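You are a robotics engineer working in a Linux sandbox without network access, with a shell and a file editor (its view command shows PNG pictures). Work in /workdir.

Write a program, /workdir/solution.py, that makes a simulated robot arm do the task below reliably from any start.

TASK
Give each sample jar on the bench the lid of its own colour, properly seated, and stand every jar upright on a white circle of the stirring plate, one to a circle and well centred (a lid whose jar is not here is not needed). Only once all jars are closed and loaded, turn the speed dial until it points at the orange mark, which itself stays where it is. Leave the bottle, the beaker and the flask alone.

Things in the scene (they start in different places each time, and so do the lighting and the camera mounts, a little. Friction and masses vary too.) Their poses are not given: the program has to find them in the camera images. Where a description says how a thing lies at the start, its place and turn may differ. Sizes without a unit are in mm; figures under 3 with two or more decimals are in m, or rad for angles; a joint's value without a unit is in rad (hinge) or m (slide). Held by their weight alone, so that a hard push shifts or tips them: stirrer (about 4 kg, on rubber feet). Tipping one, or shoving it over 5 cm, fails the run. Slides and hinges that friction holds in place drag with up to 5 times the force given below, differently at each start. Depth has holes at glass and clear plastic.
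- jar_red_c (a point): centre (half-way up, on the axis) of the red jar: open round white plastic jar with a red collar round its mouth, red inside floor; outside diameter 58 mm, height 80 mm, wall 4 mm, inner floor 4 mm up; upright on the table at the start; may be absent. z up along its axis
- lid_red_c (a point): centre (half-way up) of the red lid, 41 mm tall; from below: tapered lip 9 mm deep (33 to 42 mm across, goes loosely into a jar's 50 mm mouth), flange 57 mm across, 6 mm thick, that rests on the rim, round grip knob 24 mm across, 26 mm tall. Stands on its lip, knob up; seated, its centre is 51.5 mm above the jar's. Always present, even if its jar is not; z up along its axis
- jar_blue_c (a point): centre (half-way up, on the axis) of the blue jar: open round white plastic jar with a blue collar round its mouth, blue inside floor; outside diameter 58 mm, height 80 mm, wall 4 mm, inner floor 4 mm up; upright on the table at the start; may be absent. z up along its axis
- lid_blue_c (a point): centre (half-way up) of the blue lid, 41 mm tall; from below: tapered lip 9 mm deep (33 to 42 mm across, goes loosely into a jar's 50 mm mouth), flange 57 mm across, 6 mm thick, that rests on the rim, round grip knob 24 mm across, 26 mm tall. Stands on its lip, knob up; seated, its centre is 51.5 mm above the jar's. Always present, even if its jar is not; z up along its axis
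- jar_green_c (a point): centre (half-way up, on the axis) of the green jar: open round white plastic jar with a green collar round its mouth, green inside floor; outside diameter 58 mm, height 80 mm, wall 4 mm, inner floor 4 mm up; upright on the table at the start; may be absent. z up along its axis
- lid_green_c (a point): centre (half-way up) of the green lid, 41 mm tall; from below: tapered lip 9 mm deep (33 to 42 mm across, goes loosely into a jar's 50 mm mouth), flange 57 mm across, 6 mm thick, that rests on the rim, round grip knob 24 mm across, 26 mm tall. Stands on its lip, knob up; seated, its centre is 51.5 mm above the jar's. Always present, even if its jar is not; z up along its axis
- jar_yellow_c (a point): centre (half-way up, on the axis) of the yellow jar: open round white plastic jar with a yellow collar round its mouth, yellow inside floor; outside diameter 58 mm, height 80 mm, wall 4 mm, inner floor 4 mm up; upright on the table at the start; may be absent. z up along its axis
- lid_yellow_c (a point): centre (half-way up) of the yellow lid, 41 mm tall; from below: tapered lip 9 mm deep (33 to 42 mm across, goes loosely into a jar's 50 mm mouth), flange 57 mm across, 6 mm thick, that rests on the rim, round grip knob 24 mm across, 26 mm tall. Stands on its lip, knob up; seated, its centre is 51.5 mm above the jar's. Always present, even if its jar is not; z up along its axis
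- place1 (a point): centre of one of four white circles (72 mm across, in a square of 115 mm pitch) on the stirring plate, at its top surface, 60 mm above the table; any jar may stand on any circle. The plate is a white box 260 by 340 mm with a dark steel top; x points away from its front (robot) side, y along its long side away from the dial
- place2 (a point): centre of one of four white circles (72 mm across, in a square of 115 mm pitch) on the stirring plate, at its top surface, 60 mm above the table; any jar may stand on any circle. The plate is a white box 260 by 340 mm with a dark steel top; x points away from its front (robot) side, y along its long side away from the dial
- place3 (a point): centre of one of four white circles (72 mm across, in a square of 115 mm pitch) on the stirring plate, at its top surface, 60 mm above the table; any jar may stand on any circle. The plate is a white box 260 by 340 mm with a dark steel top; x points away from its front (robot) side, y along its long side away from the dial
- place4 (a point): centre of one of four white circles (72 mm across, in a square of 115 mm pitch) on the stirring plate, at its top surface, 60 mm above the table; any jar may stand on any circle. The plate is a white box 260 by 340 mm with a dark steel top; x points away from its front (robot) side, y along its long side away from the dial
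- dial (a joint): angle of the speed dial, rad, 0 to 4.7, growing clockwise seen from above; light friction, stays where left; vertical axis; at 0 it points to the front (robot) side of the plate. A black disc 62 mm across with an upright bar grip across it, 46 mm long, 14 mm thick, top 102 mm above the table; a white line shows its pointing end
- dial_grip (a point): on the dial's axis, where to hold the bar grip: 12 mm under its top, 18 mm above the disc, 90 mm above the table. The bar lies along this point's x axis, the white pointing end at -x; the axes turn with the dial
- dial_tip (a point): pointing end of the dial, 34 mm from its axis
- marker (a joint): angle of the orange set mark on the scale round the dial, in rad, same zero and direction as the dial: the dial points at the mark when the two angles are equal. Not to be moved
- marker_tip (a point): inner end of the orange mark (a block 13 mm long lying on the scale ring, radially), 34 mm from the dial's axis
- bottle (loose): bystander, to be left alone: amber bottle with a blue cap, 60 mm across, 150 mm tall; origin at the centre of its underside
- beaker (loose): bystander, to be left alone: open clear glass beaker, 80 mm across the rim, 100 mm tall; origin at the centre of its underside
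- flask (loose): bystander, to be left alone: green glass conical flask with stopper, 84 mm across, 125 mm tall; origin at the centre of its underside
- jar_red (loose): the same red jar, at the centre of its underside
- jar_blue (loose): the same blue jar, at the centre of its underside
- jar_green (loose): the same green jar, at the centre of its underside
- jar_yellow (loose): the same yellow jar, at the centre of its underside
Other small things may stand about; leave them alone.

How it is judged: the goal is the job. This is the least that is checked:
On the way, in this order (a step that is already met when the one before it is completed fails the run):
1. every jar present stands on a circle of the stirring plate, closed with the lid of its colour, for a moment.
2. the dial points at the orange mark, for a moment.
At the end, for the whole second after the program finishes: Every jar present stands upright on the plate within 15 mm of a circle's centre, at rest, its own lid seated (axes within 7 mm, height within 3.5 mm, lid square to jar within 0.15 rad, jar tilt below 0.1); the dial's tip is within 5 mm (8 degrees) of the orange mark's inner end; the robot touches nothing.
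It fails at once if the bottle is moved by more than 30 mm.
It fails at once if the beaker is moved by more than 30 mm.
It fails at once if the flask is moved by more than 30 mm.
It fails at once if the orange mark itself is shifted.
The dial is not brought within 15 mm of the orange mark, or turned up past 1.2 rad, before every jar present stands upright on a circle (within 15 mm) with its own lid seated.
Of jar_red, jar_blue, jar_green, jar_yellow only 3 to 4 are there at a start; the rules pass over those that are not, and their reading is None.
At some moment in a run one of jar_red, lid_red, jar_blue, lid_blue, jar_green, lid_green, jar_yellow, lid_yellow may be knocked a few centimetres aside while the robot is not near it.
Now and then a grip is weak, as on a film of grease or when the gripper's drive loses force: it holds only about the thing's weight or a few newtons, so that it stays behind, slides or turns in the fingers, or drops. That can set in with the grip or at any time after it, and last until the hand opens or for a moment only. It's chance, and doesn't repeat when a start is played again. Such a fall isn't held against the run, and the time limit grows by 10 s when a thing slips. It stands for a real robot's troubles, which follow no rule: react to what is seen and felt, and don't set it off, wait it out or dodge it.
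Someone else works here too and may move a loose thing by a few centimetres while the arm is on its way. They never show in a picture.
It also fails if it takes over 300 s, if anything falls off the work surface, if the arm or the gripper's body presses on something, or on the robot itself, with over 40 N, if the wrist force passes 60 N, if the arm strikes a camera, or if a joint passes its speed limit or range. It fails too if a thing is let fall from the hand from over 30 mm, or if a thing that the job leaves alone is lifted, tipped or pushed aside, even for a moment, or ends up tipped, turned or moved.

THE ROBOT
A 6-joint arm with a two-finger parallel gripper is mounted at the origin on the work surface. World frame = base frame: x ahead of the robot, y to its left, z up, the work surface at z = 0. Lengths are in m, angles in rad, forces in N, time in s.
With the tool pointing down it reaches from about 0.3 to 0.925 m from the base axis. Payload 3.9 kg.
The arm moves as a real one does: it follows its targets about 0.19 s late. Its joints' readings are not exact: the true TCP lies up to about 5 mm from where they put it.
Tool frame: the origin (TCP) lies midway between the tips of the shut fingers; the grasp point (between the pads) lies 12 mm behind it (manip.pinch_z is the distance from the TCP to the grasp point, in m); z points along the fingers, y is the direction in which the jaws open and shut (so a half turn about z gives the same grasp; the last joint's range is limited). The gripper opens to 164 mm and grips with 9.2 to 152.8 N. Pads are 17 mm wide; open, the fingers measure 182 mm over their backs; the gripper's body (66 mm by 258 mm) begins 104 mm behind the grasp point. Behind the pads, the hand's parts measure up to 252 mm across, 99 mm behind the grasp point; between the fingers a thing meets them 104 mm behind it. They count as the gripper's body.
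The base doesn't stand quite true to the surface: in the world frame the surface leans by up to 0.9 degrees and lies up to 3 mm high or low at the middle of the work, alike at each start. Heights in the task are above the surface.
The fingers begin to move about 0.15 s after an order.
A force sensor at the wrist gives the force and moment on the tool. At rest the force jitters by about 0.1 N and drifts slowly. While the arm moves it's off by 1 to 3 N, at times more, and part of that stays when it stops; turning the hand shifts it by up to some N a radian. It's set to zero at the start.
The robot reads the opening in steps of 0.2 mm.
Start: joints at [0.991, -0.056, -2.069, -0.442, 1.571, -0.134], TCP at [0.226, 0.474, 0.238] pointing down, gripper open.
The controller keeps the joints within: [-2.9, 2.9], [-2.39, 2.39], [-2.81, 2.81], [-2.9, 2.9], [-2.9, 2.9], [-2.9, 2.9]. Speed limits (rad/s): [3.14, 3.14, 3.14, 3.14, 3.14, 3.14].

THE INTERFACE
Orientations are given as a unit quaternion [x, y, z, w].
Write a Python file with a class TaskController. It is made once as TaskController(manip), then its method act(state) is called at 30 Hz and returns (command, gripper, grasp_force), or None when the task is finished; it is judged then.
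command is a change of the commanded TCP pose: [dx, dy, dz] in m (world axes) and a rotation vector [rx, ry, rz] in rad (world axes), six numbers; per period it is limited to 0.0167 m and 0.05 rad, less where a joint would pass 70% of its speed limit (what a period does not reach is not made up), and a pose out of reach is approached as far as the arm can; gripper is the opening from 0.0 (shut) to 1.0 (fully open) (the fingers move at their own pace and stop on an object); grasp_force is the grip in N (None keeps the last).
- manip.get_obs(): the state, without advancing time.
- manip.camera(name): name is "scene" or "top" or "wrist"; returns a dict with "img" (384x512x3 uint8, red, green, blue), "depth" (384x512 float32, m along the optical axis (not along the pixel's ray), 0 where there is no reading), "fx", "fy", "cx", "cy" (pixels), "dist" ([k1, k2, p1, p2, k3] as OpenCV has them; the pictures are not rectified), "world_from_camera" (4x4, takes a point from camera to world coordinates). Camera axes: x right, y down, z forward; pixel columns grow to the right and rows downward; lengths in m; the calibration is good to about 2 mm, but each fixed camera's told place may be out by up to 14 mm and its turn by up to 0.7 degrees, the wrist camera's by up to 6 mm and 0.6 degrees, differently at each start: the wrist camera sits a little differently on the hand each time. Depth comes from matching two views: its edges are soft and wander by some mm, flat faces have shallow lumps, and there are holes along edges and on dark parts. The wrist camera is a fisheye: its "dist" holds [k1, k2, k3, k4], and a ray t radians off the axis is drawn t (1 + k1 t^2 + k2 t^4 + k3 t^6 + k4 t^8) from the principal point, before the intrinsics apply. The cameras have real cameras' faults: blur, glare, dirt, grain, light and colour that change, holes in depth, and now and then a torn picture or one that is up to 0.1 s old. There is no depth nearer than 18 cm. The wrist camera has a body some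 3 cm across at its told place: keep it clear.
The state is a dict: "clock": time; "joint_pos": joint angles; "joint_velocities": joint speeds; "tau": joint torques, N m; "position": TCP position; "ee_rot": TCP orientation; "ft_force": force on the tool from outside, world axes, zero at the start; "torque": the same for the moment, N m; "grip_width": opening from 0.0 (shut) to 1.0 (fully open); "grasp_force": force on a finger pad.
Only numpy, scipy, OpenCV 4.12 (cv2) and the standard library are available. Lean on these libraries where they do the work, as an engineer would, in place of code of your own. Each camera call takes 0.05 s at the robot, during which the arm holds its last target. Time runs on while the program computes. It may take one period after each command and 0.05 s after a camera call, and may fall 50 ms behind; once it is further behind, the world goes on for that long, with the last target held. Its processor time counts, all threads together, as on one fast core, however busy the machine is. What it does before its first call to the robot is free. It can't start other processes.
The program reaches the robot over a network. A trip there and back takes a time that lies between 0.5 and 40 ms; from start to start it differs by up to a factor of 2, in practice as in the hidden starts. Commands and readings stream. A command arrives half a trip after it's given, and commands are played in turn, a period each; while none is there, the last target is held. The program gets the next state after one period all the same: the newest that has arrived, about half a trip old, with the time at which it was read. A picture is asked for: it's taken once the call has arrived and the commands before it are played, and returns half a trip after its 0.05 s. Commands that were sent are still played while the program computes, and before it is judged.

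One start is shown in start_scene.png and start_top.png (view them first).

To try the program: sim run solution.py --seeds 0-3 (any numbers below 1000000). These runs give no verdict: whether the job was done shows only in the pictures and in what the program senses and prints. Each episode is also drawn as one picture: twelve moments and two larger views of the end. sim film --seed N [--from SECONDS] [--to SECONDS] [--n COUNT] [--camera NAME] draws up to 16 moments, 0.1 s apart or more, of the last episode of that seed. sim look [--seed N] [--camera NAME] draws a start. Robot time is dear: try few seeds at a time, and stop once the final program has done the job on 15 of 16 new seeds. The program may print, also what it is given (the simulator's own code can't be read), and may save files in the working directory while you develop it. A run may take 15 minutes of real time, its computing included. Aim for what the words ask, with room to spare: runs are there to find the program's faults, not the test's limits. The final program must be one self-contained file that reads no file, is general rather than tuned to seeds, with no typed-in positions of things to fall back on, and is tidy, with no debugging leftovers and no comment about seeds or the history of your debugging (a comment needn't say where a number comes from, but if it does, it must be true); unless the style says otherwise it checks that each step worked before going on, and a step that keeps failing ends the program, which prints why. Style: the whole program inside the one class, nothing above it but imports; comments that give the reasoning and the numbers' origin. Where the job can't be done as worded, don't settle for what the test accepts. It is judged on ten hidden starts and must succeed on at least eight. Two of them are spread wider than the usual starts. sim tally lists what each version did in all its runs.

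View /workdir/start_scene.png

View /workdir/start_top.png

```bash
cd /workdir; ls -la; sim --help; sim run --help; sim film --help; sim look --help; nproc; python3 -c "import cv2,scipy,numpy;print(cv2.__version__,scipy.__version__,numpy.__version__)"; python3 -c "import matplotlib"
```

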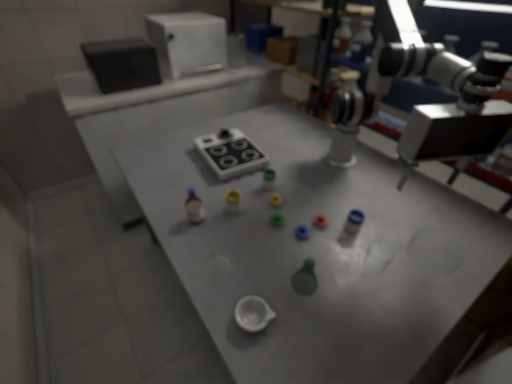

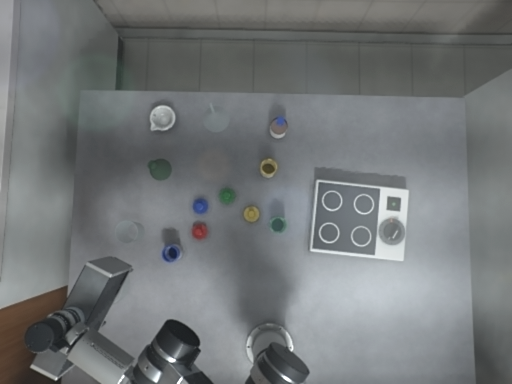

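```text
total 376
drwxr-xr-x  3 agent agent   4096 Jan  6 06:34 .
drwxr-xr-x 23 root  root    4096 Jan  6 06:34 ..
drwxr-xr-x  2 agent agent   4096 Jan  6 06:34 pics
-rw-r--r--  1 agent agent 170840 Jan  1  1970 start_scene.png
-rw-r--r--  1 agent agent 198408 Jan  1  1970 start_top.png
usage: sim [-h] {run,look,film,tally} ...

positional arguments:
  {run,look,film,tally}

options:
  -h, --help            show this help message and exit
usage: sim run [-h] [--seeds SEEDS] [--film] program

positional arguments:
  program

options:
  -h, --help     show this help message and exit
  --seeds SEEDS
  --film
usage: sim film [-h] [--seed SEED] [--from START] [--to STOP] [--n N]
                [--camera CAMERA]

options:
  -h, --help       show this help message and exit
  --seed SEED
  --from START
  --to STOP
  --n N
  --camera CAMERA
usage: sim look [-h] [--seed SEED] [--camera CAMERA]

options:
  -h, --help       show this help message and exit
  --seed SEED
  --camera CAMERA
4
4.12.0 1.16.1 2.3.5
Traceback (most recent call last):
  File "<string>", line 1, in <module>
    import matplotlib
ModuleNotFoundError: No module named 'matplotlib'
```

```bash
cd /workdir; mkdir -p dev data; cat > dev/probe.py <<'E'
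import numpy as np, pickle, time, os
from scipy.spatial.transform import Rotation as R
class TaskController:
    def __init__(s, m):
        s.m=m; s.g=s.run(); s.out=[]
        print([a for a in dir(m) if not a.startswith('_')], m.pinch_z)
    def snap(s,tag,cams):
        for c in cams:
            d=s.m.camera(c); s.out.append((tag,c,d,s.m.get_obs()))
    def move(s,p,r,v=0.25):
        p=np.array(p)
        n=int(max(np.linalg.norm(p-s.p)/v,(r*s.r.inv()).magnitude()/0.8)*30)+1
        dp=(p-s.p)/n; dr=(r*s.r.inv()).as_rotvec()/n
        for i in range(n): yield np.r_[dp,dr],1.0,None
        s.p=p;s.r=r
        for i in range(18): yield np.zeros(6),1.0,None
        print(p,s.st['position'],R.from_quat(s.st['ee_rot']).as_euler('xyz'),s.st['joint_pos'].round(2),s.st['ft_force'])
    def run(s):
        print(s.st)
        s.p=np.array(s.st['position']); s.r=R.from_quat(s.st['ee_rot']); r0=s.r
        print(s.r.as_matrix())
        s.snap('start',['scene','top','wrist','top','top'])
        w=s.out[2][2]['world_from_camera']
        T=np.eye(4);T[:3,:3]=s.r.as_matrix();T[:3,3]=s.p
        print(np.linalg.inv(T)@w)
        for t,c,d,_ in s.out[:3]: print(c,{k:v for k,v in d.items() if k not in('img','depth')})
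        for i,p in enumerate([(0.45,0.25,0.3),(0.45,0.0,0.3),(0.45,0.0,0.2),(0.45,-0.3,0.3),(0.45,-0.3,0.2)]):
            a=np.arctan2(p[1],p[0])-np.arctan2(0.474,0.226)
            yield from s.move(p,R.from_rotvec([0,0,a])*r0)
            s.snap('p%d'%i,['wrist','top','scene'])
        pickle.dump(s.out,open('data/probe_%d.pkl'%(time.time()*10),'wb'))
    def act(s,st):
        s.st=st
        return next(s.g,None)
E
time sim run dev/probe.py --seeds 0-1; ls data pics
```

```text
seed 0: ran (10.2 s)
  peaks (forces smoothed over 0.04 s; joint_speed as a share of its limit): {'wrist_N': 3.08, 'joint_speed': 0.27}
  printed:
    ['MotionError', 'camera', 'get_obs', 'pinch_z'] 0.0115
    {'clock': 0.0, 'joint_pos': array([ 0.99079711, -0.05598104, -2.06896033, -0.44137436,  1.57079863,
           -0.13420511]), 'joint_velocities': array([ 4.00295396e-04, -4.62023265e-04, -1.52395213e-03, -5.67372568e-04,
           -7.41030470e-04, -9.53921098e-05]), 'tau': array([ 6.66347258e-02, -2.65381008e+01,  3.32170056e+01, -7.81141159e+00,
            6.31724511e-03,  7.46505895e-03]), 'position': array([0.22629567, 0.47355411, 0.2382057 ]), 'ee_rot': array([ 8.45923840e-01,  5.33303566e-01, -3.68259080e-04,  1.66867300e-04]), 'ft_force': array([0., 0., 0.]), 'torque': array([-2.89823793e-05, -4.07791336e-04,  2.46677220e-04]), 'grasp_force': 0.0, 'grip_width': 0.9994392295501645}
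    [[ 4.31174342e-01  9.02268524e-01 -4.45056417e-04]
     [ 9.02268278e-01 -4.31174557e-01 -6.75101816e-04]
     [-8.01020122e-04 -1.10473706e-04 -9.99999673e-01]]
    [[-5.29356664e-04 -9.81911640e-01 -1.89338986e-01  6.60564439e-02]
     [ 9.99999810e-01 -4.59937379e-04 -4.10579451e-04  9.99843524e-03]
     [ 3.16068665e-04 -1.89339167e-01  9.81911697e-01 -2.32945824e-01]
     [ 0.00000000e+00  0.00000000e+00  0.00000000e+00  1.00000000e+00]]
    scene {'fx': 263.6088888888889, 'fy': 263.6088888888889, 'cx': 255.5, 'cy': 191.5, 'dist': array([-0.0091,  0.0116,  0.    ,  0.    ,  0.    ]), 'world_from_camera': array([[-0.77321183,  0.40035506, -0.49179191,  1.04749133],
           [ 0.63407758,  0.49963887, -0.59017508,  0.65440812],
           [ 0.00943877, -0.76816458, -0.64018285,  0.73860265],
           [ 0.        ,  0.        ,  0.        ,  1.        ]])}
    top {'fx': 340.928, 'fy': 340.928, 'cx': 255.5, 'cy': 191.5, 'dist': array([-0.05,  0.06,  0.  ,  0.  ,  0.  ]), 'world_from_camera': array([[ 0.0053961 , -0.9962417 ,  0.08644854,  0.45043076],
           [-0.99997856, -0.00569666, -0.00323041,  0.05142293],
           [ 0.00371073, -0.08642925, -0.99625108,  1.29076675],
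           [ 0.        ,  0.        ,  0.        ,  1.        ]])}
    wrist {'fx': 212.11599999999999, 'fy': 212.38000000000002, 'cx': 252.66799999999998, 'cy': 190.9, 'dist': array([-1.84e-02, -1.22e-03, -1.33e-03,  4.00e-05]), 'world_from_camera': array([[ 9.02039967e-01, -4.23705825e-01, -8.24455716e-02,
             2.63902463e-01],
           [-4.31652310e-01, -8.85621588e-01, -1.71320420e-01,
             5.29000932e-01],
           [-4.26118222e-04,  1.90125687e-01, -9.81759666e-01,
             4.71097428e-01],
           [ 0.00000000e+00,  0.00000000e+00,  0.00000000e+00,
             1.00000000e+00]])}
    [0.45 0.25 0.3 ] [0.44981249 0.25037004 0.30025345] [3.14147324e+00 1.75793712e-05 5.07011069e-01] [ 0.37 -0.14 -1.95 -0.25  1.57 -0.14] [ 0.09616176  0.07881139 -0.16105298]
    [0.45 0.   0.3 ] [4.50164354e-01 4.40405378e-04 3.00358683e-01] [-3.14156644e+00 -8.54823364e-05 -4.83620781e-04] [-0.16 -0.3  -2.08 -0.2   1.57 -0.16] [ 0.37470523 -0.33274671 -0.07386569]
    [0.45 0.   0.2 ] [4.50182386e-01 1.42957015e-04 2.00747464e-01] [ 3.14155643e+00 -4.88568588e-04 -9.18226283e-04] [-0.16 -0.2  -2.31 -0.54  1.57 -0.16] [ 0.46719346 -0.35823359  0.14128457]
    [ 0.45 -0.3   0.3 ] [ 0.45008208 -0.29945745  0.30013623] [-3.14153759e+00  1.22249399e-04 -5.88052651e-01] [-0.72 -0.07 -1.9  -0.26  1.57 -0.13] [ 0.47970003 -0.7948494  -0.29196714]
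    [ 0.45 -0.3   0.2 ] [ 0.45028567 -0.30002909  0.20085958] [ 3.14154679e+00 -6.39073068e-04 -5.88865008e-01] [-0.72  0.03 -2.1  -0.57  1.57 -0.13] [ 0.42814707 -0.97801856 -0.22016135]
seed 1: ran (10.18 s, 0.07 s of it while the program computed)
  peaks (forces smoothed over 0.04 s; joint_speed as a share of its limit): {'wrist_N': 3.08, 'joint_speed': 0.27}
  printed:
    ['MotionError', 'camera', 'get_obs', 'pinch_z'] 0.0115
    {'clock': 0.0, 'joint_pos': array([ 0.99079956, -0.05597879, -2.06896375, -0.44137681,  1.57079932,
           -0.13419861]), 'joint_velocities': array([-0.00041018,  0.00010931, -0.00135109, -0.00012837,  0.00151428,
            0.00092725]), 'tau': array([ 7.06658562e-02, -2.65624770e+01,  3.32262060e+01, -7.80865095e+00,
            2.68589885e-02,  1.73402260e-02]), 'position': array([0.22629384, 0.47355403, 0.23820321]), 'ee_rot': array([ 8.45924917e-01,  5.33301857e-01, -3.69871878e-04,  1.67224348e-04]), 'ft_force': array([0., 0., 0.]), 'torque': array([0.00472653, 0.00315084, 0.00178101]), 'grasp_force': 0.0, 'grip_width': 0.9994392295501645}
    [[ 4.31177985e-01  9.02266781e-01 -4.47405565e-04]
     [ 9.02266534e-01 -4.31178203e-01 -6.77425204e-04]
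     [-8.04129786e-04 -1.11588234e-04 -9.99999670e-01]]
    [[-5.25443644e-04 -9.81910689e-01 -1.89343926e-01  6.60549871e-02]
     [ 9.99999812e-01 -4.56067491e-04 -4.09973547e-04  9.99501097e-03]
     [ 3.16203799e-04 -1.89344106e-01  9.81910744e-01 -2.32947730e-01]
     [ 0.00000000e+00  0.00000000e+00  0.00000000e+00  1.00000000e+00]]
    scene {'fx': 263.6088888888889, 'fy': 263.6088888888889, 'cx': 255.5, 'cy': 191.5, 'dist': array([-0.0091,  0.0116,  0.    ,  0.    ,  0.    ]), 'world_from_camera': array([[-0.79908829,  0.40277739, -0.44634995,  1.03510698],
           [ 0.60090312,  0.51120506, -0.61447931,  0.67745703],
           [-0.01932202, -0.7592363 , -0.65052817,  0.73125858],
           [ 0.        ,  0.        ,  0.        ,  1.        ]])}
    top {'fx': 340.928, 'fy': 340.928, 'cx': 255.5, 'cy': 191.5, 'dist': array([-0.05,  0.06,  0.  ,  0.  ,  0.  ]), 'world_from_camera': array([[ 0.01460352, -0.99580609,  0.09031592,  0.43990919],
           [-0.99961436, -0.0166734 , -0.02220639,  0.07499776],
           [ 0.02361913, -0.0899568 , -0.99566556,  1.26618026],
           [ 0.        ,  0.        ,  0.        ,  1.        ]])}
    wrist {'fx': 212.11599999999999, 'fy': 212.38000000000002, 'cx': 252.66799999999998, 'cy': 190.9, 'dist': array([-1.84e-02, -1.22e-03, -1.33e-03,  4.00e-05]), 'world_from_camera': array([[ 9.02039911e-01, -4.23705054e-01, -8.24501504e-02,
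             2.63897684e-01],
           [-4.31652426e-01, -8.85620241e-01, -1.71327087e-01,
             5.29001404e-01],
           [-4.27369383e-04,  1.90133678e-01, -9.81758118e-01,
             4.71096630e-01],
           [ 0.00000000e+00,  0.00000000e+00,  0.00000000e+00,
             1.00000000e+00]])}
    [0.45 0.25 0.3 ] [0.44982696 0.2503606  0.30025429] [3.14147429e+00 2.40271556e-05 5.06975466e-01] [ 0.37 -0.14 -1.95 -0.25  1.57 -0.14] [-0.00869775  0.10338469 -0.23498633]
    [0.45 0.   0.3 ] [4.50160452e-01 4.28773292e-04 3.00356747e-01] [-3.14156895e+00 -7.80658349e-05 -5.00376902e-04] [-0.16 -0.3  -2.08 -0.2   1.57 -0.16] [-0.47927515  0.33817365 -0.09237402]
    [0.45 0.   0.2 ] [4.50181012e-01 1.38089884e-04 2.00729840e-01] [ 3.14155142e+00 -4.77670909e-04 -9.27837197e-04] [-0.16 -0.2  -2.31 -0.54  1.57 -0.16] [-0.41446102  0.201689    0.26230529]
    [ 0.45 -0.3   0.3 ] [ 0.45008554 -0.29947382  0.30014571] [-3.14153999e+00  1.22428115e-04 -5.88088800e-01] [-0.72 -0.07 -1.9  -0.26  1.57 -0.13] [-0.82654451  0.16589181  0.13335075]
    [ 0.45 -0.3   0.2 ] [ 0.45028259 -0.3000223   0.20083851] [ 3.14154606e+00 -6.25804359e-04 -5.88860943e-01] [-0.72  0.03 -2.1  -0.57  1.57 -0.13] [-0.7363782   0.39188629 -0.02233892]
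seed 0 drawn, picture: /workdir/pics/film_2_0.png
seed 1 drawn, picture: /workdir/pics/film_2_1.png
2 run
data:
probe_17992173187.pkl
probe_17992173195.pkl

pics:
film_2_0.png
film_2_1.png

real	0m31.015s
user	0m0.057s
sys	0m0.005s
```

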